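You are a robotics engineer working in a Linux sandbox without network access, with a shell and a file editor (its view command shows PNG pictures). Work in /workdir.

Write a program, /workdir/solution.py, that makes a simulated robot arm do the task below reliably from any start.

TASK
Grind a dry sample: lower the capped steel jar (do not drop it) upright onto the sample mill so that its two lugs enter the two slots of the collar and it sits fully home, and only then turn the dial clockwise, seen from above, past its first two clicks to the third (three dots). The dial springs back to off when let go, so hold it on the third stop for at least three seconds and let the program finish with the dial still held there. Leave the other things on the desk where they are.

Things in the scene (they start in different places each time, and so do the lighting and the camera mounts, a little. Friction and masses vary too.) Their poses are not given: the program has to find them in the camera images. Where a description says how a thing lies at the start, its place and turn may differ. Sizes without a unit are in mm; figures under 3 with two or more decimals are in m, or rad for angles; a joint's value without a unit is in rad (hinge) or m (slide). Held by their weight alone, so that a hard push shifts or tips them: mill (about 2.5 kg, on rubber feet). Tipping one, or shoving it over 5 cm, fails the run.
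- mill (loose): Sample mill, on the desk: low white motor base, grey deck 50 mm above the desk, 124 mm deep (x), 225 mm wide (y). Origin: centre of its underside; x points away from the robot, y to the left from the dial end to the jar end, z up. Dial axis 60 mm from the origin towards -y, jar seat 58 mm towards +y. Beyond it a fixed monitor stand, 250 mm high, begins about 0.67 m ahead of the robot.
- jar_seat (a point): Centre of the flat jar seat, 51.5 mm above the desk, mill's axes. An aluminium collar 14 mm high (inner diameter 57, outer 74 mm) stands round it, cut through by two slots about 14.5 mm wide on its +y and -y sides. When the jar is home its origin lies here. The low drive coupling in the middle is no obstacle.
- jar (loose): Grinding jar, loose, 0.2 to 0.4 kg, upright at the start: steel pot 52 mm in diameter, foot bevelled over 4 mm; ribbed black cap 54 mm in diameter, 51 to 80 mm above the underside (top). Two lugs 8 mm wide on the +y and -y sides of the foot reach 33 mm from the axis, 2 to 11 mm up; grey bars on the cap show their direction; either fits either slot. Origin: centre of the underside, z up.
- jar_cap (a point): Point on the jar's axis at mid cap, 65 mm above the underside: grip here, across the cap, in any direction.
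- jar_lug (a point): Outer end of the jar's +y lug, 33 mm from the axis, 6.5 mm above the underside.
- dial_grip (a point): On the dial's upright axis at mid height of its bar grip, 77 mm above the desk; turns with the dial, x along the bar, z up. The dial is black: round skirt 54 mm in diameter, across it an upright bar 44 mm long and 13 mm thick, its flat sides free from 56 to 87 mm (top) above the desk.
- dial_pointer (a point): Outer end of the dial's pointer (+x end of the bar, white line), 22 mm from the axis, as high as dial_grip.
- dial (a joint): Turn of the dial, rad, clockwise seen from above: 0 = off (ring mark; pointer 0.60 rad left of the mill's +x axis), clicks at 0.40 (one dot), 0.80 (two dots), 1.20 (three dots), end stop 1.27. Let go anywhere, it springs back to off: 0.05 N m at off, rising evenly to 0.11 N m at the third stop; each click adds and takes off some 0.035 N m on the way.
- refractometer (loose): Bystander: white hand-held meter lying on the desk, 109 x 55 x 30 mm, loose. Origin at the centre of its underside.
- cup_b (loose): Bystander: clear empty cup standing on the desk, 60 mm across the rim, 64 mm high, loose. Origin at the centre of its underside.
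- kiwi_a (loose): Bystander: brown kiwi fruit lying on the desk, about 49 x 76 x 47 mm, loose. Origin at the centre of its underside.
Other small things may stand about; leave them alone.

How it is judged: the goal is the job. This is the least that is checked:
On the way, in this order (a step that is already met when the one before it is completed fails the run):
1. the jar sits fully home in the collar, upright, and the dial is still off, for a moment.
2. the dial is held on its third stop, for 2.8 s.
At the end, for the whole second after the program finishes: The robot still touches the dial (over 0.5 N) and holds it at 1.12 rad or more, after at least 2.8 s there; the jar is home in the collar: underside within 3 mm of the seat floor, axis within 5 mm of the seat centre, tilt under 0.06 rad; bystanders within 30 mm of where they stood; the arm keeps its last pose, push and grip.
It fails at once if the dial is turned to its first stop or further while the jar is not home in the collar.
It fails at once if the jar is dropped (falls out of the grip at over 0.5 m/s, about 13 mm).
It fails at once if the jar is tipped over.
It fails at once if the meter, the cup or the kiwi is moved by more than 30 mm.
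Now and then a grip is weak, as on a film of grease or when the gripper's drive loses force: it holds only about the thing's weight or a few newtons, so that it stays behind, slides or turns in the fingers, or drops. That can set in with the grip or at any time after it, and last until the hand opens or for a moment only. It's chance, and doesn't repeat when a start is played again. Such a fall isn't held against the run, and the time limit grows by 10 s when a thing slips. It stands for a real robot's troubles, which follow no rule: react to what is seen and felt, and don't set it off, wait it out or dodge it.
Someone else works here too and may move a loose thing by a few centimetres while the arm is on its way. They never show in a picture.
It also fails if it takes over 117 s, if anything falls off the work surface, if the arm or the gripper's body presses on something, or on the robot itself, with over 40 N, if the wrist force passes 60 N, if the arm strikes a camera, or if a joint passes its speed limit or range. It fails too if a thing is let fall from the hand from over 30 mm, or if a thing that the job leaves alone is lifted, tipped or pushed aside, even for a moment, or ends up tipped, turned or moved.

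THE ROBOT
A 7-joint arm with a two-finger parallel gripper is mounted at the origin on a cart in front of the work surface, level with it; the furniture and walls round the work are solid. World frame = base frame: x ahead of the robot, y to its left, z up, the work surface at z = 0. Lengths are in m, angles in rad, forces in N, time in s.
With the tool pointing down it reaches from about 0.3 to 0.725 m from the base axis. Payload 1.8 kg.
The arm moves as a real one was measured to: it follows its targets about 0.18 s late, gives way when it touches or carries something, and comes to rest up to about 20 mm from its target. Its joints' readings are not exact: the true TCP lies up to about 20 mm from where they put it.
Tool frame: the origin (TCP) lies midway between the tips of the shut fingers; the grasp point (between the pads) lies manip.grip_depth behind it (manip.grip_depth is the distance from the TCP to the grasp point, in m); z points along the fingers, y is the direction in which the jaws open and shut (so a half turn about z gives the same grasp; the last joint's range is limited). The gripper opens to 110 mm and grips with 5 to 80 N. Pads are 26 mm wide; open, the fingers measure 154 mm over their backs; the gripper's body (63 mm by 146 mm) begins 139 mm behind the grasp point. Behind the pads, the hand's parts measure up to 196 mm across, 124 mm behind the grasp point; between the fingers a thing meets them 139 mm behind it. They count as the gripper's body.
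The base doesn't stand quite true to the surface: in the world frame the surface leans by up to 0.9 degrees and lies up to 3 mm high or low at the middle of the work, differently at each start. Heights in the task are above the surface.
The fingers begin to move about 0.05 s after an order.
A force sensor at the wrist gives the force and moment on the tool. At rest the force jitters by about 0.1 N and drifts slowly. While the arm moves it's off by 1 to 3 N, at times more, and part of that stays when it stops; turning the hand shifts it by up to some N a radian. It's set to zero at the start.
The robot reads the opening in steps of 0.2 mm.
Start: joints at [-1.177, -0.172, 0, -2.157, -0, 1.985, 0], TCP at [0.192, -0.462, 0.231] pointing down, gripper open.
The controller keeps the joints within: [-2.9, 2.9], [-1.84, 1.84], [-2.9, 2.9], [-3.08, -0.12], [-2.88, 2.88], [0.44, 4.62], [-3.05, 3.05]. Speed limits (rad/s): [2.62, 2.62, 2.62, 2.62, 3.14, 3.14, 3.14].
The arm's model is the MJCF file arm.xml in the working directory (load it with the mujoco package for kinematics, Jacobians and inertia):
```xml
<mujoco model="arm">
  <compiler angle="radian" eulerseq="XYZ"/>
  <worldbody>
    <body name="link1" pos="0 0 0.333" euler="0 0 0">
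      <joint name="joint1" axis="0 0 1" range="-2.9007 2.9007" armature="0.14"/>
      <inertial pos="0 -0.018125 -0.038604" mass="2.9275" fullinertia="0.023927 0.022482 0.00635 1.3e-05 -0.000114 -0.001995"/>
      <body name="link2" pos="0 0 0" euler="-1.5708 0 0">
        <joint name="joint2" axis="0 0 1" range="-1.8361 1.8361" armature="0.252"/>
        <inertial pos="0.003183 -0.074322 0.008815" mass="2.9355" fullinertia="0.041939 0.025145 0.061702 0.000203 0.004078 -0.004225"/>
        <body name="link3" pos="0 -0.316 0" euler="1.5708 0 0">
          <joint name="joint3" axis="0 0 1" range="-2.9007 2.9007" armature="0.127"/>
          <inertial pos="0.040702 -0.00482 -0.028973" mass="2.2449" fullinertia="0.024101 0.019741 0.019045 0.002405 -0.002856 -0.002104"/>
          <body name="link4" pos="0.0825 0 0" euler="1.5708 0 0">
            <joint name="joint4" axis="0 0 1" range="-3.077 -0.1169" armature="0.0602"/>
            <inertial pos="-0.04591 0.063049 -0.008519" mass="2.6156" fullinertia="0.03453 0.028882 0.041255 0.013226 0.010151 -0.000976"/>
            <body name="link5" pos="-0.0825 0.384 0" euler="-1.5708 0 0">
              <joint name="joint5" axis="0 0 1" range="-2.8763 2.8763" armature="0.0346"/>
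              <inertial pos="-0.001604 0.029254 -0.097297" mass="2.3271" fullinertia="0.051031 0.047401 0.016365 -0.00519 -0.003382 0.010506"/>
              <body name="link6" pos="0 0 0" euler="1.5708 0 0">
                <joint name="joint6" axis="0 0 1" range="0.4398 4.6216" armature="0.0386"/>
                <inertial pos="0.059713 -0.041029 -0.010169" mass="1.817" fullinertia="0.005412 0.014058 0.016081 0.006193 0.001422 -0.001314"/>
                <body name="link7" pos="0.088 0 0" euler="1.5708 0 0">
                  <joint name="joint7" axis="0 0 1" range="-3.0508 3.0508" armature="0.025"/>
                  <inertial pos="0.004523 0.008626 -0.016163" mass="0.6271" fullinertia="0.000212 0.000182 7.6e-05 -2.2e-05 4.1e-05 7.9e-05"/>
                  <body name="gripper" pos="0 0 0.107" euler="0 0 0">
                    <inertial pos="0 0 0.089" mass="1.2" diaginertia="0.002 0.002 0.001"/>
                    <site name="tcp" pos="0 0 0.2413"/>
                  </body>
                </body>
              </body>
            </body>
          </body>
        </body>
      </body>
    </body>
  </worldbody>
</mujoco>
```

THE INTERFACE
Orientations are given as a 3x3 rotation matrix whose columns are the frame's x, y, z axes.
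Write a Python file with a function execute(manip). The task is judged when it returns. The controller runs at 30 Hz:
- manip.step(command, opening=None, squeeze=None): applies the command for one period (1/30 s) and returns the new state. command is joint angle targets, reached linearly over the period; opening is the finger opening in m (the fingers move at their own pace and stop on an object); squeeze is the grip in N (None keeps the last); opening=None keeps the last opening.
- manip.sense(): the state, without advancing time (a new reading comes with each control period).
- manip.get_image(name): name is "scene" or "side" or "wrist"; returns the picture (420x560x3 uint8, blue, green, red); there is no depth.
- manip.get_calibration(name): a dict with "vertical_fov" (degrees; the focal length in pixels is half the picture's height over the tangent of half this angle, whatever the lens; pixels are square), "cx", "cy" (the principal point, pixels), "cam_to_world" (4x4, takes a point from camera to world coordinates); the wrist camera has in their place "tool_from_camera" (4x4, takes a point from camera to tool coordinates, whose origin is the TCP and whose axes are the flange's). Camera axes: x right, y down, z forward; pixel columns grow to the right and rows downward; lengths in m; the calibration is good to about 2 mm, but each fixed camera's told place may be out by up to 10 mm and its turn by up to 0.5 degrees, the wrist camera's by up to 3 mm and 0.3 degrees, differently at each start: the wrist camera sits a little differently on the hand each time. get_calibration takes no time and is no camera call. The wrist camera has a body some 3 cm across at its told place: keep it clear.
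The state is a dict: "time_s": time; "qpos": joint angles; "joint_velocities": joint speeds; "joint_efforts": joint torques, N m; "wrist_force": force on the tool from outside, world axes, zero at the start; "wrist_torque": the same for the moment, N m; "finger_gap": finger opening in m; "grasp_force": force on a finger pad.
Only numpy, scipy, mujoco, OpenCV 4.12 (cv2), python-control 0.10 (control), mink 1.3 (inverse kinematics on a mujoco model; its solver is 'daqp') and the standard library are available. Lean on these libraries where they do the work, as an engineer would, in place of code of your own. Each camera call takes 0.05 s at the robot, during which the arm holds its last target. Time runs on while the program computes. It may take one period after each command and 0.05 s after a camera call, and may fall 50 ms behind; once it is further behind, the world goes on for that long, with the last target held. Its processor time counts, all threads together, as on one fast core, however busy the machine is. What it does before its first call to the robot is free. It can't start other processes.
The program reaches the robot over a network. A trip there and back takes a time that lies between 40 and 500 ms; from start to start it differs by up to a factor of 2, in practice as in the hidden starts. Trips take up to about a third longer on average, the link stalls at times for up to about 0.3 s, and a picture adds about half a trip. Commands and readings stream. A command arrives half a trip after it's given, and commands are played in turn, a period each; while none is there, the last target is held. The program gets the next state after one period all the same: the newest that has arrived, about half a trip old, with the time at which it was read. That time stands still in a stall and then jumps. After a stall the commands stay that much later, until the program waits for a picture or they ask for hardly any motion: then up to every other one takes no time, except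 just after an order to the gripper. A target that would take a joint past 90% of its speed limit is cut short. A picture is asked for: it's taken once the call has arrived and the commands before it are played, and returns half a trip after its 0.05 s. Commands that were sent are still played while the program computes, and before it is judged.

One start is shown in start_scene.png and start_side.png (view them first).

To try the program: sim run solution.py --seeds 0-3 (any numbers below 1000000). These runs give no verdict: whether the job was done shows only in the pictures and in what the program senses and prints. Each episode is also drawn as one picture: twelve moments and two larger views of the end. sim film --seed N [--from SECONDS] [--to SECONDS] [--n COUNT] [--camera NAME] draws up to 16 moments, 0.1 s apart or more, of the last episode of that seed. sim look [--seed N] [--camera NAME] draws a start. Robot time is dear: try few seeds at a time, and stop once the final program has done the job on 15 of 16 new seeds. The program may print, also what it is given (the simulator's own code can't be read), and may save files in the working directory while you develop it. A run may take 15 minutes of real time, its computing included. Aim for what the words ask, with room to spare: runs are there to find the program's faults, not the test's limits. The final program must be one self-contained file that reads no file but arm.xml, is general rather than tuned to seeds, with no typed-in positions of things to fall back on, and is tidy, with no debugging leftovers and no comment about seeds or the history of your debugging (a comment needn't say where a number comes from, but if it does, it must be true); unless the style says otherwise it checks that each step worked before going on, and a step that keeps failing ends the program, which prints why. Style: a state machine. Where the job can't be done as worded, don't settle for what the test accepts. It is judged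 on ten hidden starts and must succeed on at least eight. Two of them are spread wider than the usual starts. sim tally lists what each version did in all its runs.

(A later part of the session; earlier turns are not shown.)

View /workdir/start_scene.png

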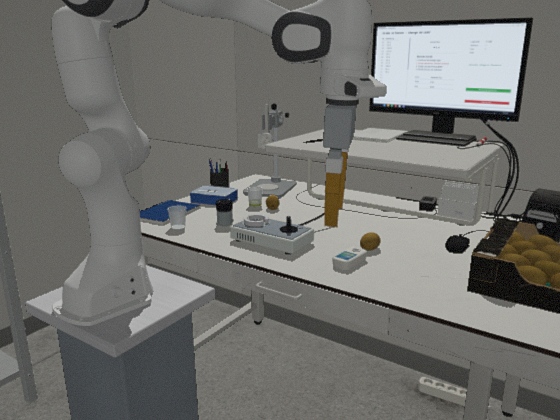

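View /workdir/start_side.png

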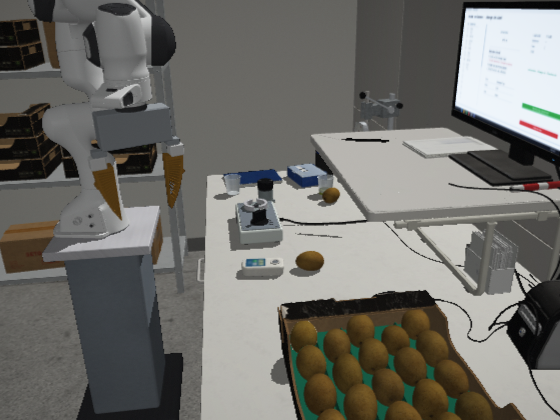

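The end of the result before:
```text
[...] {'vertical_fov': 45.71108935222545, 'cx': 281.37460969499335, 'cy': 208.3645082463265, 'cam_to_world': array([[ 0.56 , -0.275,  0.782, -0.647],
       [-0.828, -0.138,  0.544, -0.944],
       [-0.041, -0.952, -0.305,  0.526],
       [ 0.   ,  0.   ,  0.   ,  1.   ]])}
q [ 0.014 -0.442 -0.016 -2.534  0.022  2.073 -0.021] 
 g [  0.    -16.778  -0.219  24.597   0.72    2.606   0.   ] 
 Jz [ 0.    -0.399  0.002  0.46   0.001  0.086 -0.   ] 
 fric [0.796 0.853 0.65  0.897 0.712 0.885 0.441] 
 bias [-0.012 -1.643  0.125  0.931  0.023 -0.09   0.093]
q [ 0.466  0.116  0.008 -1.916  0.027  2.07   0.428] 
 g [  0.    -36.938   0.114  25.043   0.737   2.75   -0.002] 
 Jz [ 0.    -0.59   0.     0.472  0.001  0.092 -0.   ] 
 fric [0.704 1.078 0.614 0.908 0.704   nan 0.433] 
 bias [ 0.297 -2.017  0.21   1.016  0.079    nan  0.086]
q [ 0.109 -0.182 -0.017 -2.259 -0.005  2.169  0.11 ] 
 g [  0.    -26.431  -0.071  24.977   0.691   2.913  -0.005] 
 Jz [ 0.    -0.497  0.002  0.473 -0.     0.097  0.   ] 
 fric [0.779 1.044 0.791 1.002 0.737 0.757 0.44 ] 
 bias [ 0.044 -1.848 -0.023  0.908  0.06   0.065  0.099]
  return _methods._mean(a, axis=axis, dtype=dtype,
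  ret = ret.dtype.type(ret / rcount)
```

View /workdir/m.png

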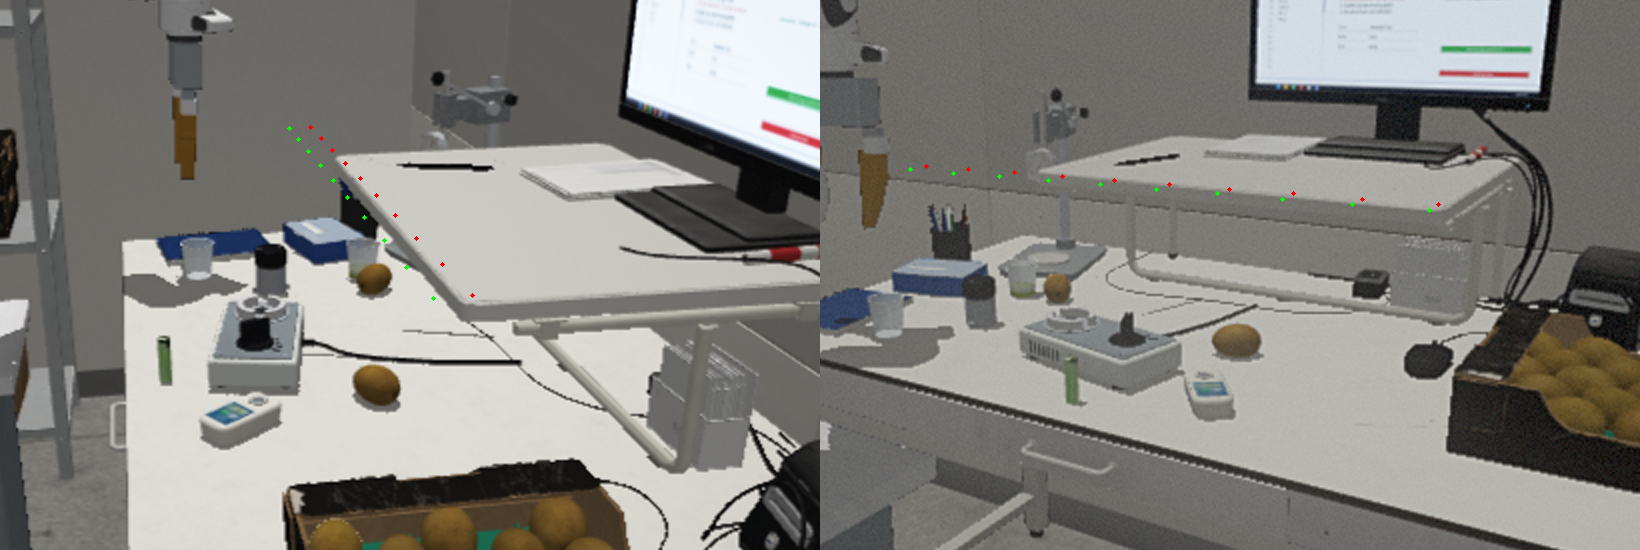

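```bash
cd /workdir; cat > solution.py <<'E'
"""Seat the grinding jar in the sample mill, then hold the mill's dial on its third stop.

Three layers: edge models of the mill and the jar fitted to wrist pictures, an arm driver that
cancels joint friction, and the state machine (class Job) that does the task.
Poses are 4x4 matrices; lengths are in m and angles in rad.
"""
from collections import Counter, deque
from itertools import product

import cv2
import mink
import mujoco
import numpy as np
from scipy.optimize import least_squares
from scipy.spatial.transform import Rotation

RATE = 30

# The things, in their own frames.
SEAT = np.array([0.0, 0.058, 0.0515])
COLLAR_HEIGHT = 0.014
DIAL_TOP = np.array([0.0, -0.060, 0.087])
DIAL_OFF_YAW = 0.60
THIRD_STOP = 1.20
BAR_THICKNESS = 0.013
JAR_HEIGHT = 0.080
CAP_MIDDLE = np.array([0.0, 0.0, 0.065])
CAP_DIAMETER = 0.054
CUP_RADIUS, CUP_HEIGHT = 0.030, 0.064
STAND_FRONT, STAND_TOP = 0.650, 0.265  # the monitor stand, margins included

# How they are handled.
JAR_OPENING, JAR_SQUEEZE, JAR_WEIGHT = 0.082, 50.0, 3.0
DIAL_OPENING, DIAL_SQUEEZE = 0.045, 35.0
CARRY_HEIGHT = 0.095   # of the jar's underside
TRAVEL_HEIGHT = 0.165  # of the empty fingers: clears the seated jar
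HOLD_TIME = 4.0
TIME_LIMIT = 117.0
LEANS = (0.0, 0.1, 0.2, 0.3)
VIEWPOINTS = ((0.40, 0.00, 0.30), (0.35, 0.12, 0.32), (0.46, -0.08, 0.32))


class Failure(Exception):
    """The job cannot go on."""


# ---------------------------------------------------------------- geometry

def pose(position=(0, 0, 0), yaw=0.0):
    c, s = np.cos(yaw), np.sin(yaw)
    frame = np.eye(4)
    frame[:2, :2] = [[c, -s], [s, c]]
    frame[:3, 3] = position
    return frame


def apply(frame, points):
    return np.asarray(points) @ frame[:3, :3].T + frame[:3, 3]


def relative(frame, other):
    """`other` as seen from `frame`."""
    return np.linalg.solve(frame, other)


def yaw_of(frame):
    return np.arctan2(-frame[0, 1], frame[1, 1])


def wrap(angle, period=2 * np.pi):
    return (angle + period / 2) % period - period / 2


def unit(vectors):
    return vectors / np.linalg.norm(vectors, axis=-1, keepdims=True)


def raised(frame, height):
    return pose((0, 0, height)) @ frame


def at_height(frame, height):
    return raised(frame, height - frame[2, 3])


def mismatch(frame, other):
    """Distance and angle between two poses."""
    step = relative(frame, other)
    return np.linalg.norm(step[:3, 3]), Rotation.from_matrix(step[:3, :3]).magnitude()


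def hand_pose(position, yaw, lean=0.0):
    """Tool pointing down; a positive lean tilts the hand away from the camera's side."""
    frame = pose(position)
    frame[:3, :3] = Rotation.from_euler("ZYX", [yaw, -lean, np.pi]).as_matrix()
    return frame


def hand_yaw(frame):
    return wrap(yaw_of(frame) + np.pi)


# ---------------------------------------------------------------- vision

class View:
    """A wrist picture and the pose from which it was taken."""

    HAND_ROW = 310  # the hand fills the picture below this row

    def __init__(self, image, tool, calibration):
        self.tool = tool
        self.camera = tool @ calibration["tool_from_camera"]
        self.from_world = np.linalg.inv(self.camera)
        self.focal = image.shape[0] / 2 / np.tan(np.radians(calibration["vertical_fov"]) / 2)
        self.centre = np.array([calibration["cx"], calibration["cy"]]) - 0.5
        self.grey = image.astype(np.float32).mean(axis=2)
        blue, _, red = cv2.split(cv2.blur(image, (3, 3)).astype(np.float32))
        fingers = ((red > 1.7 * blue) & (red > blue + 14)).astype(np.uint8)
        fingers[self.HAND_ROW:] = 1
        self.clear = 1 - cv2.dilate(fingers, np.ones((5, 5), np.uint8))

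    def project(self, points):
        local = apply(self.from_world, points)
        return self.centre + self.focal * local[..., :2] / local[..., 2:]

    def brightness(self, pixels):
        values = cv2.remap(self.grey, pixels.astype(np.float32), None, cv2.INTER_CUBIC,
                           borderMode=cv2.BORDER_REPLICATE)
        return np.maximum(values, 0)

    def visible(self, pixels):
        return cv2.remap(self.clear, pixels.astype(np.float32), None, cv2.INTER_NEAREST) > 0

    def mask_jar(self, jar):
        """Leave the part of the picture that the jar covers out of later fits."""
        rim = 0.029 * ring(24)
        pixels = self.project(apply(jar, np.vstack([rim, rim + [0, 0, JAR_HEIGHT]])))
        cv2.fillConvexPoly(self.clear, cv2.convexHull(np.int32(pixels.round())), 0)


class Plan:
    """A square of a picture redrawn from above, on the level plane through `centre`."""

    CELL = 0.002

    def __init__(self, view, centre, radius):
        steps = np.arange(-radius, radius, self.CELL)
        x, y = np.meshgrid(steps, steps)
        self.points = np.dstack([x, y, 0 * x]) + centre
        pixels = view.project(self.points)
        self.visible = view.visible(pixels)
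        self.shade = cv2.GaussianBlur(np.log(view.brightness(pixels) + 10), (0, 0), 1.1)
        slope = np.dstack(np.gradient(self.shade)[::-1])
        slope /= np.linalg.norm(slope, axis=2, keepdims=True) + 0.02
        self.edges = slope * self.visible[..., None]

    def match(self, field, points, vectors):
        """Mean agreement of a vector field with `vectors` at `points`, for every shift."""
        cells = np.round(points[:, :2] / self.CELL).astype(int)
        half = np.abs(cells).max()
        kernel = np.zeros((2 * half + 1, 2 * half + 1, 2), np.float32)
        kernel[cells[:, 1] + half, cells[:, 0] + half] = vectors[:, :2] / len(points)
        return sum(cv2.filter2D(field[..., i], -1, kernel[..., i], borderType=cv2.BORDER_CONSTANT)
                   for i in range(2))

    def mean_shade(self, inner, outer):
        """Mean log brightness in a ring about every cell."""
        half = int(outer / self.CELL)
        radius = np.hypot(*np.mgrid[-half:half + 1, -half:half + 1]) * self.CELL
        kernel = ((radius >= inner) & (radius <= outer)).astype(np.float32)
        return cv2.filter2D(self.shade, -1, kernel / kernel.sum())

    def distance(self, point):
        return np.linalg.norm(self.points[..., :2] - point[:2], axis=2)

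    def peak(self, score):
        cell = np.unravel_index(score.argmax(), score.shape)
        return score[cell], self.points[cell]


def ring(count):
    angle = (np.arange(count) + 0.5) * 2 * np.pi / count
    return np.c_[np.cos(angle), np.sin(angle), np.zeros(count)]


# An outline is an array of rows (point, normal); the normal points from dark to light.
# Its sizes are those of the edges as the camera sees them.

def line_edge(start, end, normal, count):
    return np.c_[np.linspace(start, end, count), np.tile(normal, (count, 1))]


def circle_edge(centre, radius, sign, count):
    return np.c_[radius * ring(count) + centre, sign * ring(count)]


def dark_cylinder_edge(top, bottom_height, radius, eye, count):
    """Silhouette of an upright cylinder: its lower rim on the side that faces the eye."""
    outline = circle_edge(top, radius, 1, count)
    facing = ((eye - outline[:, :3]) * outline[:, 3:]).sum(axis=1) > 0
    outline[facing, 2] = bottom_height
    return outline


def deck_outline(eye):
    """Grey deck, seat plate, drive coupling and dial skirt."""
    x, y, z = 0.0551, 0.1056, 0.0475
    parts = [circle_edge(SEAT, 0.0436, -1, 36),
             circle_edge((0, SEAT[1], 0.0529), 0.0107, 1, 20),
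             dark_cylinder_edge((0, DIAL_TOP[1], 0.0526), 0.0508, 0.0263, eye, 40)]
    for side in (-1, 1):
        parts.append(line_edge((side * x, -0.1, z), (side * x, 0.1, z), (side, 0, 0), 40))
        parts.append(line_edge((-0.05, side * y, z), (0.05, side * y, z), (0, side, 0), 24))
    return np.vstack(parts)


def mill_outline(eye):
    top = SEAT + [0, 0, COLLAR_HEIGHT]
    collar = np.vstack([circle_edge(top, 0.0371, -1, 40), circle_edge(top, 0.0284, 1, 36)])
    between_slots = np.abs(collar[:, 3]) > 0.35
    return np.vstack([deck_outline(eye), collar[between_slots]])


def cap_outline(eye):
    return dark_cylinder_edge((0, 0, 0.077), 0.052, 0.0265, eye, 60)


def jar_outline(eye):
    """The cap and its two grey bars."""
    parts = [cap_outline(eye)]
    for end in (-1, 1):
        for side in (-1, 1):
            x = side * 0.0017
            parts.append(line_edge((x, end * 0.016, JAR_HEIGHT), (x, end * 0.023, JAR_HEIGHT),
                                   (-side, 0, 0), 6))
        y = end * 0.0145
        parts.append(line_edge((-0.0005, y, JAR_HEIGHT), (0.0005, y, JAR_HEIGHT), (0, end, 0), 4))
    return np.vstack(parts)


def trace_edges(view, frame, outline, reach):
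    """Seek each point of an outline within `reach` pixels along its normal.

    Returns the edge pixels, their normals, which were found and which were in sight.
    """
    points, normals = outline[:, :3], outline[:, 3:]
    pixels = view.project(apply(frame, points))
    along = unit(view.project(apply(frame, points + 1e-4 * np.cross([0, 0, 1], normals))) - pixels)
    across = np.c_[-along[:, 1], along[:, 0]]
    offsets = np.arange(-reach - 1, reach + 1.01, 0.25)
    samples = pixels[:, None] + offsets[:, None] * across[:, None]
    profile = np.mean([view.brightness(samples + k * along[:, None]) for k in (-1, 0, 1)], axis=0)
    rise = profile[:, 6:] - profile[:, :-6]
    steepest = rise.argmax(axis=1)
    row, column = np.arange(len(points)), np.clip(steepest, 1, rise.shape[1] - 2)
    before, top, after = (rise[row, column + k] for k in (-1, 0, 1))
    shift = offsets[column + 3] + (after - before) / np.maximum(2 * top - before - after, 1e-6) / 8
    in_sight = view.visible(samples).all(axis=1)
    found = in_sight & (steepest == column) & (top > 0.05 * profile[row, column + 3] + 2)
    return pixels + shift[:, None] * across, across, found, in_sight


def fit_outline(view, outline_from, guess, height_spread):
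    """Refine a pose, keeping near the guess's height and tilt.

    Returns the pose and the share of the outline in sight that the picture bears out.
    """
    pivot = pose(outline_from(np.zeros(3))[:, :3].mean(axis=0))
    to_pivot, from_pivot = guess @ pivot, np.linalg.inv(pivot)
    spread = np.array([0.03, 0.03, height_spread, 0.004, 0.004, 0.3])

    def moved(change):
        step = pose(change[:3])
        step[:3, :3] = cv2.Rodrigues(change[3:])[0]
        return to_pivot @ step @ from_pivot

    def residuals(change):
        pixels = view.project(apply(moved(change), outline[found, :3]))
        return ((pixels - edges[found]) * normals[found]).sum(axis=1)

    def cost_terms(change):
        error, scale = residuals(change), reach / 4
        softened = np.sign(error) * scale * np.sqrt(np.log1p((error / scale) ** 2))
        return np.r_[softened, scale * change / spread]

    best = np.zeros(6)
    for reach in (7, 4, 2, 1.5):
        outline = outline_from(relative(moved(best), view.camera)[:3, 3])
        edges, normals, found, in_sight = trace_edges(view, moved(best), outline, reach)
        if found.sum() < 0.15 * len(outline):
            return guess, 0.0
        best = least_squares(cost_terms, best, x_scale=spread, ftol=1e-4, max_nfev=15).x
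    return moved(best), (np.abs(residuals(best)) < 0.8).sum() / in_sight.sum()


def find_mill(view, last=None):
    """Pose of the mill, sought near its last pose or else in the whole picture; or None."""
    deck = np.array([0, 0, 0.05])
    if last is None:
        plan = Plan(view, view.camera[:3, 3] * [1, 1, 0] + deck, 0.42)
        yaws = np.arange(-1.0, 1.01, 0.05)
    else:
        plan = Plan(view, apply(last, deck), 0.19)
        yaws = yaw_of(last) + np.arange(-0.3, 0.31, 0.05)
    outline = deck_outline(np.array([0, 0, 1]))
    peaks = []
    for yaw in yaws:
        turn = pose(yaw=yaw)
        score = plan.match(plan.edges, apply(turn, outline[:, :3]), apply(turn, outline[:, 3:]))
        peaks.append((*plan.peak(score), yaw))
    _, place, yaw = max(peaks, key=lambda peak: peak[0])
    mill, support = fit_outline(view, mill_outline, pose(place - deck, yaw), 0.002)
    return mill if support > 0.5 else None


def fit_jar(view, guess, height_spread):
    """Fit the cap, find its bars, then fit both. Returns the pose and its support."""
    jar, support = fit_outline(view, cap_outline, guess, height_spread)
    if support < 0.4:
        return guess, 0.0
    spokes = np.linspace(0.016, 0.022, 5)[:, None, None] * ring(180) + [0, 0, JAR_HEIGHT]
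    shade = np.log(view.brightness(view.project(apply(jar, spokes))) + 10).mean(axis=0)
    ridge = shade - np.maximum(np.roll(shade, 7), np.roll(shade, -7))
    both_bars = np.minimum(ridge[:90], ridge[90:])
    if both_bars.max() < 0.12:
        return guess, 0.0
    turn = (both_bars.argmax() + 0.5) * np.pi / 90 - np.pi / 2
    start = guess @ pose(relative(guess, jar)[:3, 3], turn)
    return fit_outline(view, jar_outline, start, height_spread)


def best_jar(fits):
    jar, support = max(fits, key=lambda fit: fit[1], default=(None, 0.0))
    return jar if support > 0.6 else None


def mill_distance(mill, points):
    """How far points lie outside the mill's footprint."""
    local = apply(np.linalg.inv(mill), points)[..., :2]
    return np.linalg.norm(np.maximum(np.abs(local) - [0.062, 0.1125], 0), axis=-1)


def find_jar(view, mill, around, radius):
    """Pose of the jar standing on the desk or on the mill near a point; or None."""
    fits = []
    for on_mill, height, spread in ((False, 0.0, 0.002), (True, 0.057, 0.006)):
        plan = Plan(view, np.r_[around[:2], height] + CAP_MIDDLE, radius)
        score = (plan.mean_shade(0.033, 0.042) - plan.mean_shade(0, 0.024)) * plan.visible
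        score[(mill_distance(mill, plan.points) == 0) != on_mill] = 0
        score[plan.distance(apply(mill, DIAL_TOP)) < 0.04] = 0
        for _ in range(3):
            darkness, place = plan.peak(score)
            if darkness > 0.3:
                fits.append(fit_jar(view, pose(place - CAP_MIDDLE), spread))
            score[plan.distance(place) < 0.04] = 0
    return best_jar(fits)


def track_jar(view, expected, rises):
    """Pose of the jar near where it is expected, trying several heights; or None."""
    return best_jar([fit_jar(view, raised(expected, rise), 0.005) for rise in rises])


def find_cup(view, jar, mill):
    """Centre of the likeliest cup rim beside the jar; or None."""
    def doubled(vectors):
        x, y = vectors[..., 0], vectors[..., 1]
        return np.stack([x * x - y * y, 2 * x * y], axis=-1)

    score = 0
    for height, radius in ((0.002, 0.021), (CUP_HEIGHT, CUP_RADIUS)):
        plan = Plan(view, np.r_[jar[:2, 3], height], 0.19)
        score = score + plan.match(doubled(plan.edges), radius * ring(48), doubled(ring(48))) / 2
    score[(plan.distance(jar[:3, 3]) < 0.05) | (mill_distance(mill, plan.points) < 0.02)] = 0
    roundness, place = plan.peak(score)
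    return place if roundness > 0.15 else None


# ---------------------------------------------------------------- the arm

class Arm:
    """Straight-line moves for an arm that acts as a soft spring with dry friction in its joints.

    Each target is offset by the spring deflection that balances friction and load.
    """

    # Fitted to recorded motions and pictures of this arm.
    READING_ERROR = np.array([0.0, 0.0064, 0.0064, -0.0058, 0.0295, -0.0123, -0.0095])
    JOINT_STIFFNESS = np.diag([40.0, 30, 50, 25, 35, 25, 10])
    FLANGE_STIFFNESS = np.diag([400.0, 400, 400, 15, 15, 15])
    FRICTION = np.array([0.76, 0.98, 0.66, 0.93, 0.71, 0.76, 0.435])
    TORQUE_BIAS = np.array([0.05, -0.85, 0.10, 0.0, 0.05, -0.15, 0.093])
    UNBALANCED_WEIGHT = 2.0
    LAG = 0.14

    def __init__(self, manip):
        self.manip = manip
        self.model = mujoco.MjModel.from_xml_path("arm.xml")
        self.measured = mink.Configuration(self.model)
        self.planned = mink.Configuration(self.model)
        self.tool_task = mink.FrameTask("tcp", "site", position_cost=1.0, orientation_cost=0.5)
        self.elbow_task = mink.PostureTask(self.model, cost=[0, 0, 0.05, 0, 0, 0, 0])
        self.elbow_task.set_target(np.zeros(7))
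        self.limits = [mink.ConfigurationLimit(self.model, min_distance_from_limits=0.08)]
        self.state = manip.sense()
        self.history = deque([self.state], maxlen=7)
        self.planned.update(self.joints)
        self.target = self.tool
        self.expected_joints = self.joints
        self.trim = np.zeros(7)
        self.payload = 0.0
        self.opening = self.squeeze = None

    @property
    def joints(self):
        return self.state["qpos"] + self.READING_ERROR

    @property
    def tool(self):
        self.measured.update(self.joints)
        return self.measured.get_transform_frame_to_world("tcp", "site").as_matrix()

    @property
    def time(self):
        return self.state["time_s"]

    def reading(self, name):
        """Median of the last few readings."""
        return np.median([state[name] for state in self.history][-3:], axis=0)

    def spring(self):
        """Joint stiffness matrix, and the joint torques that bear a weight of 1 N."""
        jacobian = np.zeros((6, 7))
        mujoco.mj_jacBody(self.model, self.planned.data, jacobian[:3], jacobian[3:],
                          self.model.body("gripper").id)
        return self.JOINT_STIFFNESS + jacobian.T @ self.FLANGE_STIFFNESS @ jacobian, jacobian[2]

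    def aim(self, target):
        self.target = target
        self.tool_task.set_target(mink.SE3.from_matrix(target))
        for _ in range(2):
            velocity = mink.solve_ik(self.planned, [self.tool_task, self.elbow_task], 1.0, "daqp",
                                     damping=1e-6, limits=self.limits)
            self.planned.integrate_inplace(velocity, 1.0)

    def tick(self):
        """Send one period's command; friction is cancelled in the joints that should be moving."""
        to_go = self.planned.q - self.expected_joints
        self.expected_joints = self.expected_joints + to_go / (self.LAG * RATE)
        stiffness, per_newton = self.spring()
        torque = (self.TORQUE_BIAS + self.trim + self.FRICTION * np.clip(to_go / 3e-4, -1, 1)
                  + per_newton * (self.UNBALANCED_WEIGHT + self.payload))
        command = self.planned.q - self.READING_ERROR + np.linalg.solve(stiffness, torque)
        self.state = self.manip.step(command, opening=self.opening, squeeze=self.squeeze)
        self.opening = self.squeeze = None
        self.history.append(self.state)

    def is_still(self):
        first, last = self.history[0], self.history[-1]
        return (last["time_s"] - first["time_s"] > 0.15
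                and np.abs(last["qpos"] - first["qpos"]).max() < 5e-4
                and abs(last["finger_gap"] - first["finger_gap"]) < 5e-4)

    def rest(self, abort=lambda: False):
        """Wait out the link's delay and the arm's motion. False if `abort` fired."""
        for count in range(3 * RATE):
            self.tick()
            if abort():
                return False
            if count > 0.75 * RATE and self.is_still():
                break
        return True

    def move(self, goal, speed=0.2, turn_rate=0.9, abort=lambda: False):
        """Lead the target to `goal` at a mean speed. False if `abort` fired."""
        def coordinates(frame):
            upright = frame[:3, :3] * [1, -1, -1]
            return np.r_[frame[:3, 3], Rotation.from_matrix(upright).as_euler("ZYX")]

        start = coordinates(self.target)
        change = coordinates(goal) - start
        distance = np.linalg.norm(change[:3])
        duration = max(distance / speed, np.abs(change[3:]).max() / turn_rate,
                       3 * np.sqrt(distance), 0.2)
        for u in np.linspace(0, 1, int(duration * RATE) + 1)[1:]:
            now = start + change * u * u * (3 - 2 * u)
            frame = pose(now[:3])
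            frame[:3, :3] = Rotation.from_euler("ZYX", now[3:]).as_matrix() * [1, -1, -1]
            self.aim(frame)
            if distance > 0.08:
                self.trim *= 0.95
            self.tick()
            if abort():
                return False
        return True

    def settle(self, tolerance=0.001, abort=lambda: False):
        """Nudge the free arm onto its target. False if `abort` fired."""
        for gain in (0.4, 0.7, 0.7):
            if not self.rest(abort):
                return False
            distance, angle = mismatch(self.tool, self.target)
            if distance < tolerance and angle < 8 * tolerance:
                return True
            error = self.planned.q - self.joints
            self.trim = np.clip(self.trim + gain * self.spring()[0] @ error, -1.5, 1.5)
            self.expected_joints = self.joints
        return self.rest(abort)

    def grip(self, opening, squeeze=None):
        """Order the fingers, along with the next command."""
        self.opening, self.squeeze = opening, squeeze

    def force_guard(self, limit):
        """A test for the wrist force having changed by more than `limit` from now."""
        start = self.reading("wrist_force")
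        return lambda: np.linalg.norm(self.reading("wrist_force") - start) > limit


# ---------------------------------------------------------------- the task

class Job:
    """The state machine. Each state is a method that returns the next state, or None when done."""

    MAX_VISITS = 8

    def __init__(self, manip):
        self.manip = manip
        self.arm = Arm(manip)
        self.calibration = manip.get_calibration("wrist")
        self.mill = self.jar = self.cup = None
        self.grasp = None        # tool pose for the grip in hand or in view
        self.jar_in_hand = None  # jar pose in the tool frame
        self.place_yaw = 0.0     # planned yaw of the hand over the seat
        self.trouble = "no progress"

    def run(self):
        visits = Counter()
        state = self.survey
        while state is not None:
            visits[state] += 1
            if visits[state] > self.MAX_VISITS:
                raise Failure(f"'{state.__name__}' keeps failing: {self.trouble}")
            print(f"{self.arm.time:5.1f} s  {state.__name__}")
            state = state()

    def retry(self, state, trouble):
        self.trouble = trouble
        print(f"         {trouble}")
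        return state

    # ---- sensing

    def look(self):
        image = self.manip.get_image("wrist")
        self.arm.tick()
        return View(image, self.arm.tool, self.calibration)

    def update_mill(self, view):
        view.mask_jar(self.jar)
        mill = find_mill(view, self.mill)
        if mill is not None:
            self.mill = mill
        return mill is not None

    def update_held_jar(self, view):
        """Find the jar in the hand again. Returns how far it has slid, or None if it is gone."""
        expected = view.tool @ self.jar_in_hand
        jar = track_jar(view, expected, (0.0, -0.012, -0.024))
        if jar is None or self.hand_is_empty():
            return None
        self.jar, self.jar_in_hand = jar, relative(view.tool, jar)
        return mismatch(expected, jar)[0]

    def hand_is_empty(self):
        return self.arm.reading("finger_gap") < CAP_DIAMETER - 0.008

    def grip_is_weak(self, squeeze=JAR_SQUEEZE):
        return self.arm.reading("grasp_force") < 0.4 * squeeze

    def jar_is_home(self):
        offset = relative(self.mill, self.jar)[:3, 3] - SEAT
        return np.linalg.norm(offset[:2]) < 0.005 and abs(offset[2]) < 0.005

    def bar_is_flat_in_hand(self):
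        return abs(self.arm.reading("finger_gap") - BAR_THICKNESS) < 0.0015

    # ---- planning

    def grasp_at(self, point, yaw, lean):
        return hand_pose(point, yaw, lean) @ pose((0, 0, self.manip.grip_depth))

    def stand_overlap(self, tool, opening):
        """How far the gripper's body, finger carriages or camera reach into the monitor stand."""
        back, carriage = -self.manip.grip_depth, 0.043 + opening / 2
        camera = self.calibration["tool_from_camera"][:3, 3]
        corners = apply(tool, [*product((-0.032, 0.032), (-0.073, 0.073), [back - 0.139]),
                               *product((-0.02, 0.02), (-carriage, carriage), [back - 0.124]),
                               *product(*zip(camera - 0.016, camera + 0.016))])
        return np.max(corners[corners[:, 2] < STAND_TOP, 0] - STAND_FRONT, initial=0.0)

    def crowding(self, tool):
        """How far the backs of the open fingertips fall short of 25 mm from the cup and mill."""
        back = JAR_OPENING / 2 + 0.012
        corners = apply(tool, list(product((-0.013, 0.013), (-back, back), [0.0])))
        room = mill_distance(self.mill, corners).min()
        if self.cup is not None:
            room = min(room, np.linalg.norm((corners - self.cup)[:, :2], axis=1).min() - CUP_RADIUS)
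        return max(0.025 - room, 0.0)

    def seated_poses(self):
        """The two ways in which the jar fits the collar."""
        seat = apply(self.mill, SEAT)
        return [pose(seat, yaw_of(self.mill) + half_turn) for half_turn in (0, np.pi)]

    def plan_jar_grasp(self):
        """Choose a grip that has room at both ends of the carry and keeps the mill in sight."""
        jar = pose(self.jar[:3, 3], yaw_of(self.jar))
        cap, present_yaw = apply(self.jar, CAP_MIDDLE), hand_yaw(self.arm.target)
        options = []
        for yaw, lean in product([present_yaw, *np.arange(-1.8, 2.3, 0.15)], LEANS):
            grasp = self.grasp_at(cap, yaw, lean)
            cramped = self.crowding(grasp) + 3 * self.stand_overlap(grasp, JAR_OPENING)
            for seated in self.seated_poses():
                place = seated @ relative(jar, grasp)
                cost = (200 * (cramped + 3 * self.stand_overlap(place, JAR_OPENING)) + 5 * lean
                        + wrap(hand_yaw(place) - yaw_of(self.mill) + 0.6) ** 2
                        + 0.2 * yaw ** 2 + 0.3 * (yaw != present_yaw))
                options.append((cost, grasp, hand_yaw(place)))
        _, self.grasp, self.place_yaw = min(options, key=lambda option: option[0])

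    def place_pose(self):
        """Tool pose that puts the held jar home."""
        options = [seated @ np.linalg.inv(self.jar_in_hand) for seated in self.seated_poses()]
        return min(options, key=lambda tool: abs(wrap(hand_yaw(tool) - self.place_yaw)))

    def dial_pose(self, turn):
        """Tool pose on the dial's bar, leaning as little as clears the stand all the way round."""
        point = apply(self.mill, DIAL_TOP - [0, 0, 0.005])
        off = yaw_of(self.mill) + DIAL_OFF_YAW

        def overlap(lean):
            return max(self.stand_overlap(self.grasp_at(point, off - angle, lean), DIAL_OPENING)
                       for angle in np.linspace(0, THIRD_STOP, 5))

        return self.grasp_at(point, off - turn, min(LEANS, key=overlap))

    # ---- shared motions

    def rise(self, height):
        if self.arm.target[2, 3] < height:
            self.arm.move(at_height(self.arm.target, height))

    def turn_hand(self, angle, abort=lambda: False):
        """Turn clockwise about the vertical through the grasp point."""
        pivot = apply(self.arm.target, (0, 0, -self.manip.grip_depth))
        goal = pose(pivot, -angle) @ pose(-pivot) @ self.arm.target
        return self.arm.move(goal, turn_rate=0.5, abort=abort) and self.arm.rest(abort)

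    def dial_angle(self, tool):
        """The dial's turn, given that its bar lies flat between the pads."""
        return wrap(yaw_of(self.mill) + DIAL_OFF_YAW - hand_yaw(tool))

    # ---- states: the jar

    def survey(self):
        self.rise(TRAVEL_HEIGHT)
        self.arm.grip(0.11)
        for viewpoint in VIEWPOINTS:
            self.arm.move(hand_pose(viewpoint, 0.0), speed=0.25)
            self.arm.rest()
            view = self.look()
            mill = find_mill(view)
            if mill is not None:
                self.mill = mill
            if self.mill is None:
                continue
            self.jar = find_jar(view, self.mill, view.camera[:3, 3], 0.42)
            if self.jar is not None:
                self.cup = find_cup(view, self.jar, self.mill)
                return self.approach_jar
        raise Failure("the mill is not in sight" if self.mill is None
                      else "no upright jar is in sight")

    def approach_jar(self):
        self.plan_jar_grasp()
        planned = self.grasp
        self.arm.grip(JAR_OPENING)
        self.arm.move(raised(planned, 0.065))
        self.arm.settle(0.003)
        view = self.look()
        jar = find_jar(view, self.mill, self.jar[:3, 3], 0.13)
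        if jar is None:
            return self.retry(self.survey, "the jar is not where it was")
        self.jar = jar
        if self.jar_is_home():
            return self.approach_dial
        self.plan_jar_grasp()
        distance, angle = mismatch(planned, self.grasp)
        if distance > 0.012 or angle > 0.05:
            return self.retry(self.approach_jar, "the jar has moved")
        return self.straddle_jar

    def straddle_jar(self):
        arm = self.arm
        above, touched = raised(self.grasp, 0.055), arm.force_guard(6.0)
        if not (arm.move(above) and arm.move(self.grasp, speed=0.04, abort=touched)
                and arm.settle(0.0015, abort=touched)):
            arm.move(above)
            return self.retry(self.approach_jar, "the fingers met something beside the jar")
        view = self.look()
        jar = track_jar(view, self.jar, (0.0,))
        if jar is None or mismatch(jar, self.jar)[0] > 0.005:
            arm.move(above)
            return self.retry(self.approach_jar, "the jar is not midway between the fingers")
        self.jar = jar
        return self.grip_jar

    def grip_jar(self):
        arm = self.arm
        arm.grip(0.0, JAR_SQUEEZE)
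        arm.rest()
        if abs(arm.reading("finger_gap") - CAP_DIAMETER) > 0.004 or self.grip_is_weak():
            return self.retry(self.let_go, "no firm grip on the cap")
        self.jar_in_hand = relative(arm.tool, self.jar)
        return self.lift_jar

    def lift_jar(self):
        arm = self.arm
        arm.payload = JAR_WEIGHT
        arm.move(raised(self.grasp, 0.011))
        arm.rest()
        slide = self.update_held_jar(self.look())
        if slide is None or slide > 0.006 or self.grip_is_weak():
            return self.retry(self.put_back, "the jar did not follow the hand")
        return self.carry_jar

    def carry_jar(self):
        arm = self.arm
        lifted = raised(arm.target, max(CARRY_HEIGHT - self.jar[2, 3], 0.0))
        if not arm.move(lifted, abort=self.grip_is_weak):
            return self.retry(self.put_back, "the grip gave way")
        arm.move(at_height(self.place_pose(), lifted[2, 3]), abort=self.hand_is_empty)
        return self.align_jar

    def align_jar(self):
        """Hold the jar over the collar, with both measured in the same picture."""
        arm = self.arm
        for _ in range(4):
            hover = raised(self.place_pose(), COLLAR_HEIGHT + 0.010)
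            if not (arm.move(hover, abort=self.hand_is_empty)
                    and arm.settle(abort=self.hand_is_empty)):
                return self.retry(self.let_go, "the jar slipped out of the hand")
            view = self.look()
            if self.update_held_jar(view) is None:
                return self.retry(self.align_jar, "the jar is not seen in the hand")
            if not self.update_mill(view):
                return self.retry(self.refind_mill, "the mill is not seen under the jar")
            error = view.tool[:2, 3] - self.place_pose()[:2, 3]
            if np.linalg.norm(error) < 0.0015 and mismatch(view.tool, self.place_pose())[1] < 0.03:
                break
        return self.insert_jar

    def refind_mill(self):
        self.rise(TRAVEL_HEIGHT + 0.06)
        self.arm.rest()
        view = self.look()
        self.jar = view.tool @ self.jar_in_hand
        self.update_mill(view)
        return self.carry_jar

    def insert_jar(self):
        arm = self.arm
        home = self.place_pose()
        blocked = arm.force_guard(10.0)
        arm.move(at_height(home, arm.target[2, 3]))
        arm.move(raised(home, -0.007), speed=0.018, abort=blocked)
        arm.rest()
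        if self.hand_is_empty():
            return self.retry(self.let_go, "the jar slipped out of the hand")
        if arm.tool[2, 3] - home[2, 3] > 0.005:
            arm.move(raised(home, COLLAR_HEIGHT + 0.010))
            return self.retry(self.align_jar, "the jar caught on the collar")
        return self.release_jar

    def release_jar(self):
        arm = self.arm
        arm.payload = 0.0
        arm.move(arm.tool)
        arm.grip(JAR_OPENING)
        arm.rest()
        view = self.look()
        jar = track_jar(view, view.tool @ self.jar_in_hand, (0.0, 0.012))
        if jar is None:
            return self.retry(self.survey, "the jar is not seen in the collar")
        self.jar = jar
        if not (self.update_mill(view) and self.jar_is_home()):
            arm.move(raised(arm.target, 0.06))
            return self.retry(self.approach_jar, "the jar is not fully home")
        return self.approach_dial

    def put_back(self):
        if not self.hand_is_empty():
            self.arm.move(self.grasp, speed=0.08, abort=self.arm.force_guard(8.0))
            self.arm.rest()
        return self.let_go

    def let_go(self):
        self.arm.payload = 0.0
        self.arm.grip(JAR_OPENING)
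        self.arm.rest()
        if mismatch(self.arm.target, self.grasp)[0] > 0.02:
            return self.survey
        self.arm.move(raised(self.grasp, 0.06))
        return self.approach_jar

    # ---- states: the dial

    def approach_dial(self):
        arm = self.arm
        planned = self.dial_pose(0.0)
        if np.linalg.norm(arm.target[:2, 3] - planned[:2, 3]) > 0.02:
            self.rise(TRAVEL_HEIGHT)
            arm.move(at_height(planned, TRAVEL_HEIGHT))
        arm.grip(DIAL_OPENING)
        arm.move(raised(planned, 0.045))
        arm.settle(0.002)
        if not self.update_mill(self.look()):
            return self.retry(self.survey, "the mill is not seen under the hand")
        self.grasp = self.dial_pose(0.0)
        if mismatch(planned, self.grasp)[0] > 0.01:
            return self.retry(self.approach_dial, "the mill has moved")
        return self.grip_dial

    def grip_dial(self):
        arm = self.arm
        above, touched = raised(self.grasp, 0.04), arm.force_guard(6.0)
        if not (arm.move(above) and arm.move(self.grasp, speed=0.04, abort=touched)
                and arm.settle(0.0015, abort=touched)):
            arm.move(above)
            return self.retry(self.approach_dial, "the fingers met something beside the dial")
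        arm.grip(0.0, DIAL_SQUEEZE)
        arm.rest()
        if self.dial_slips():
            return self.retry(self.release_dial, "no firm grip on the dial")
        return self.turn_dial

    def dial_slips(self):
        return self.grip_is_weak(DIAL_SQUEEZE) or not self.bar_is_flat_in_hand()

    def turn_dial(self):
        for _ in range(3):
            if not self.turn_hand(THIRD_STOP + 0.01 - self.dial_angle(self.arm.tool),
                                  self.dial_slips):
                return self.retry(self.release_dial, "the dial slipped while turning")
            view = self.look()
            self.update_mill(view)
            if -0.015 < self.dial_angle(view.tool) - THIRD_STOP < 0.04:
                return self.hold_dial
        return self.retry(self.release_dial, "the dial does not reach its third stop")

    def hold_dial(self):
        for _ in range(int(HOLD_TIME * RATE)):
            self.arm.tick()
            if self.dial_slips():
                return self.retry(self.release_dial, "the dial slipped while held")
        print(f"Done: the jar is home and the dial is held at "
              f"{self.dial_angle(self.arm.tool):.2f} rad.")
        return None

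    def release_dial(self):
        self.turn_hand(-self.dial_angle(self.arm.target))
        self.arm.grip(DIAL_OPENING)
        self.arm.rest()
        return self.approach_dial


def execute(manip):
    cv2.setNumThreads(1)
    try:
        Job(manip).run()
    except Failure as failure:
        print(f"Stopped: {failure}")
E
cat > t_vis.py <<'E'
from solution import *
import solution,pickle,glob,time
np.set_printoptions(precision=1,suppress=True,linewidth=200);cv2.setNumThreads(1)
J=[]
for fn in sorted(glob.glob('data/p[13]*')):
    cal,shots,log=pickle.load(open(fn,'rb'));print(fn);m0=None
    for ims,s in shots:
        class Mn: sense=lambda self:s
        v=View(ims['wrist'],Arm(Mn()).tool,cal['wrist']);t=time.time();m=find_mill(v,m0);t1=time.time()
        if m0 is None:m0=m
        j=find_jar(v,m0,v.camera[:3,3],.42);t2=time.time()
        f=lambda T:None if T is None else (T[:3,3]*1000,round(float(yaw_of(T)),3))
        c=None if j is None else find_cup(v,j,m0)
        print('%.2f %.2f'%(t1-t,t2-t1),f(m),None if m is None else fit_outline(v,mill_outline,m,.002)[1].round(2),f(j),None if j is None else fit_outline(v,jar_outline,j,.002)[1].round(2),None if c is None else c*1000)
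        if j is not None:J.append((v,j))
pickle.dump(J,open('data/J.pkl','wb'))
E
cat > t_arm.py <<'E'
from solution import *
import time
np.set_printoptions(precision=2,suppress=True,linewidth=200)
class Sim:
    def __init__(s,seed):
        r=np.random.default_rng(seed);s.m=m=mujoco.MjModel.from_xml_path('arm.xml');m.opt.gravity[:]=0;m.opt.timestep=1/900;m.opt.noslip_iterations=5
        m.dof_frictionloss[:]=Arm.FRICTION*(1.02+.07*r.normal(size=7)*[1,1,1,1,.4,.7,.2]);s.b=Arm.TORQUE_BIAS+r.normal(size=7)*[.1,.1,.1,.05,.03,.05,.01]
        s.d=mujoco.MjData(m);s.d.qpos[:]=[-1.177,-.172,0,-2.157,0,1.985,0];s.c=deque([s.d.qpos.copy()]*9);s.s=deque([s.st()]*7);s.tr=[]
    def st(s):return dict(time_s=s.d.time,qpos=s.d.qpos.copy(),finger_gap=.1)
    def sense(s):return s.s[0]
    def step(s,c,**k):
        s.c.append(c);a=s.c.popleft();b=s.c[0];d=s.d;J=np.zeros((6,7))
        for i in range(30):
            mujoco.mj_step1(s.m,d);mujoco.mj_jacBody(s.m,d,J[:3],J[3:],8)
            d.qfrc_applied[:]=(Arm.JOINT_STIFFNESS+J.T@Arm.FLANGE_STIFFNESS@J)@(a+(b-a)*i/30-d.qpos)-(np.diag([4,6,5,5,3,2,1.])+J.T@np.diag([37,37,37,2,2,2.])@J)@d.qvel-s.b-2*J[2];mujoco.mj_step2(s.m,d)
        s.s.append(s.st());s.s.popleft();return s.s[0]
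for seed in range(3):
    a=Arm(Sim(seed))
    for p,y in[((.4,0,.3),0),((.5,.2,.11),.8),((.5,.2,.046),.8),((.5,-.05,.14),-.6),((.5,-.05,.12),-.6),((.502,-.048,.12),-.62),((.502,-.048,.095),-.62)]:
        a.move(hand_pose(p,y));a.rest();e0=(a.tool[:3,3]-p)*1000;t=a.time;a.settle();print(e0,(a.tool[:3,3]-p)*1000,round(mismatch(a.tool,a.target)[1],4),round(a.time-t-.8,1))
E
export OMP_NUM_THREADS=1 OPENBLAS_NUM_THREADS=1; python t_vis.py; python t_arm.py
```

```text
data/p1_285814.pkl
1.10 0.37 (array([ 507.1, -156.3,    2.2]), -0.21) 0.97 (array([564.8, 119.8,   3.8]), -1.46) 0.98 [442.8 221.8  64. ]
0.15 0.38 (array([ 507.5, -156.5,    1.9]), -0.211) 0.97 (array([564.2, 119.5,   7.5]), -1.463) 0.91 [444.2 217.5  64. ]
0.12 0.36 None None (array([565.6, 118.8,   3. ]), -1.461) 0.96 [445.6 214.8  64. ]
0.11 0.32 None None (array([565.4, 120. ,   5.7]), -1.461) 0.95 [445.4 214.   64. ]
0.12 0.33 (array([ 507.8, -156.8,    3.3]), -0.208) 0.97 (array([564. , 119.1,   9.1]), -1.463) 0.92 [444.  219.1  64. ]
0.13 0.38 (array([ 507.6, -156.5,    2.8]), -0.21) 0.92 (array([564.8, 118.3,   6.1]), -1.461) 0.92 [442.8 222.3  64. ]
0.17 0.26 None None (array([565.8, 117.5,   6.3]), -1.461) 0.97 [445.8 217.5  64. ]
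0.12 0.26 (array([ 507.8, -154.8,    3.2]), -0.209) 0.97 (array([564.7, 120.5,   5.8]), -1.457) 0.99 [738.7 170.5  64. ]
0.15 0.33 (array([ 507.5, -156.6,    2.7]), -0.211) 0.95 (array([564.3, 118.5,   6.9]), -1.462) 0.96 [444.3 218.5  64. ]
data/p3_66137861.pkl
1.05 0.38 (array([480.7, -72.6,  -0.4]), -0.151) 0.93 (array([545.4, 157.9,   0.8]), 1.217) 0.96 [423.4 189.9  64. ]
0.15 0.32 (array([480.7, -73.1,  -0.8]), -0.151) 0.96 (array([545.7, 158. ,   0.6]), 1.224) 1.0 [423.7 188.   64. ]
0.15 0.34 None None (array([545.9, 158.3,   0.7]), 1.225) 0.92 [423.9 188.3  64. ]
0.10 0.30 None None (array([545.8, 155.9,  -0.1]), 1.214) 0.94 [423.8 185.9  64. ]
0.16 0.43 (array([480.6, -72.8,   0.6]), -0.151) 0.93 (array([545.6, 157.1,   2.5]), 1.218) 0.97 [423.6 189.1  64. ]
0.14 0.39 (array([482.2, -71.4,   0.7]), -0.151) 0.94 None None None
0.14 0.29 (array([484.4, -71.4,   0.8]), -0.151) 0.98 None None None
0.14 0.39 (array([480.2, -74.3,   0.8]), -0.152) 0.95 None None None
0.15 0.32 (array([480.8, -72.7,   1. ]), -0.151) 0.95 (array([545.8, 157.4,   1.8]), 1.216) 1.0 [445.8 275.4  64. ]
data/p3_70179213.pkl
1.15 0.48 (array([ 557.6, -176.7,   -1.5]), -0.205) 0.92 (array([445.9, 160.6,  -5.2]), 1.092) 1.0 [579.9 220.6  64. ]
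0.19 0.46 (array([ 557.7, -176.4,   -0.6]), -0.206) 0.93 (array([446.7, 161. ,  -2.5]), 1.093) 0.96 [580.7 223.   64. ]
0.13 0.38 None None None None None
0.16 0.45 None None (array([448.2, 160.7,  -5.3]), 1.091) 0.97 [582.2 222.7  64. ]
0.16 0.31 (array([ 558.1, -175.6,   -1.5]), -0.205) 0.89 (array([446.2, 161.9,  -5.9]), 1.107) 0.98 [582.2 221.9  64. ]
0.15 0.32 (array([ 557.1, -173.5,   -2.1]), -0.206) 0.95 None None None
0.16 0.36 (array([ 558.2, -170.8,   -3.5]), -0.206) 1.0 (array([446.9, 165.5,  -1.1]), 1.079) 0.94 [326.9 115.5  64. ]
0.15 0.34 (array([ 559.9, -177.3,   -1.7]), -0.205) 0.87 (array([447.7, 160.6,  -7. ]), 1.096) 0.97 [439.7 250.6  64. ]
0.16 0.30 (array([ 558.2, -175.8,   -1.5]), -0.206) 0.94 None None None
data/p3_73753378.pkl
1.10 0.40 (array([511.3, -43.4,   0.8]), 0.126) 0.88 None None None
0.12 0.33 (array([510.9, -43.5,   1.3]), 0.126) 0.94 (array([385.1, 180.3,  -1.3]), -0.888) 0.95 [479.1 156.3  64. ]
0.14 0.37 (array([511.2, -42.2,   1.4]), 0.13) 1.0 (array([393.2, 193. ,  -1.9]), -0.882) 0.97 [463.2 321.   64. ]
0.12 0.34 None None (array([396.1, 193.5,   3.3]), -0.889) 0.96 [528.1 197.5  64. ]
0.15 0.34 (array([511.2, -43. ,   1.3]), 0.126) 0.94 None None None
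0.15 0.48 (array([511.5, -41.7,   0.9]), 0.126) 0.94 None None None
0.15 0.38 (array([512.3, -40.9,   0.7]), 0.126) 0.98 None None None
0.15 0.38 (array([511.8, -43.8,   1.1]), 0.126) 0.9 (array([395.5, 193.3,  -1. ]), -0.885) 0.97 [415.5  53.3  64. ]
0.18 0.43 (array([511.3, -42.8,   1.3]), 0.126) 0.97 None None None
data/p3_74915520.pkl
1.09 0.43 (array([443.6, -94.9,  -1.3]), -0.094) 0.9 (array([513.4, 137.3,   1.1]), 1.482) 0.92 [563.4 231.3  64. ]
0.15 0.34 (array([443.4, -95. ,  -1.4]), -0.094) 0.96 (array([513.3, 137.6,   1.8]), 1.482) 0.99 [563.3 231.6  64. ]
0.12 0.32 None None (array([512.8, 137.4,  -0.7]), 1.481) 0.9 [564.8 233.4  64. ]
0.13 0.36 None None None None None
0.16 0.36 (array([443.4, -94.8,  -1.2]), -0.094) 0.9 (array([513.8, 137.1,   3.4]), 1.486) 0.91 [563.8 231.1  64. ]
0.14 0.35 (array([442.1, -95. ,  -1. ]), -0.094) 0.98 None None None
0.18 0.40 (array([440.8, -94.7,  -0.8]), -0.094) 0.88 None None None
0.17 0.36 (array([444.2, -93.9,  -1.5]), -0.094) 0.93 (array([514.1, 138.2,   1.5]), 1.48) 0.93 [380.1 116.2  64. ]
0.18 0.37 (array([443.8, -94.7,  -1. ]), -0.092) 0.97 (array([513.5, 138.1,   0.6]), 1.489) 0.95 [563.5 234.1  64. ]
[ 2.23  1.68 -0.7 ] [-0.02  0.13  0.09] 0.0023 1.9
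[ 2.98  2.88 -3.12] [0.11 0.15 0.1 ] 0.0006 3.0
[-0.5  -0.07 -4.98] [-0.61 -0.06 -0.48] 0.0018 2.1
[ 0.4  -2.97  1.29] [ 0.57 -0.02 -0.19] 0.0018 1.9
[ 0.24  0.07 -2.69] [-0.22  0.17 -0.32] 0.0009 2.0
[ 0.31  0.41 -0.13] [ 0.31  0.34 -0.13] 0.0015 0.0
[-0.41  0.34 -3.2 ] [-0.58  0.13 -0.38] 0.0021 2.1
[ 1.48  1.68 -0.22] [-0.05  0.03  0.11] 0.0015 1.9
[ 2.48  2.6  -2.47] [-0.47 -0.17 -0.07] 0.0012 2.1
[-1.67 -0.63 -5.05] [0.23 0.13 0.46] 0.0004 2.9
[ 0.2  -2.92  1.57] [-0.09 -0.05 -0.28] 0.0011 1.9
[-0.78  0.04 -2.92] [-0.77  0.08 -0.38] 0.0016 1.9
[-0.11  0.31  0.27] [-0.12  0.26  0.27] 0.001 0.0
[-1.44  0.34 -3.05] [0.07 0.03 0.53] 0.0004 2.8
[ 1.76  1.95 -0.28] [0.45 0.06 0.31] 0.0013 2.0
[ 2.49  2.73 -2.66] [ 0.65  0.26 -0.61] 0.0008 2.2
[-1.7  -0.62 -5.51] [0.87 0.43 0.67] 0.0012 3.0
[ 0.19 -2.9   1.82] [-0.07 -0.06  0.07] 0.001 1.9
[-0.94  0.07 -2.98] [ 0.79 -0.02  0.66] 0.0009 2.9
[1.13 0.3  0.25] [-0.51  0.21 -0.06] 0.0007 0.9
[-1.17  0.23 -3.26] [ 0.93 -0.09  0.68] 0.0012 2.9
```

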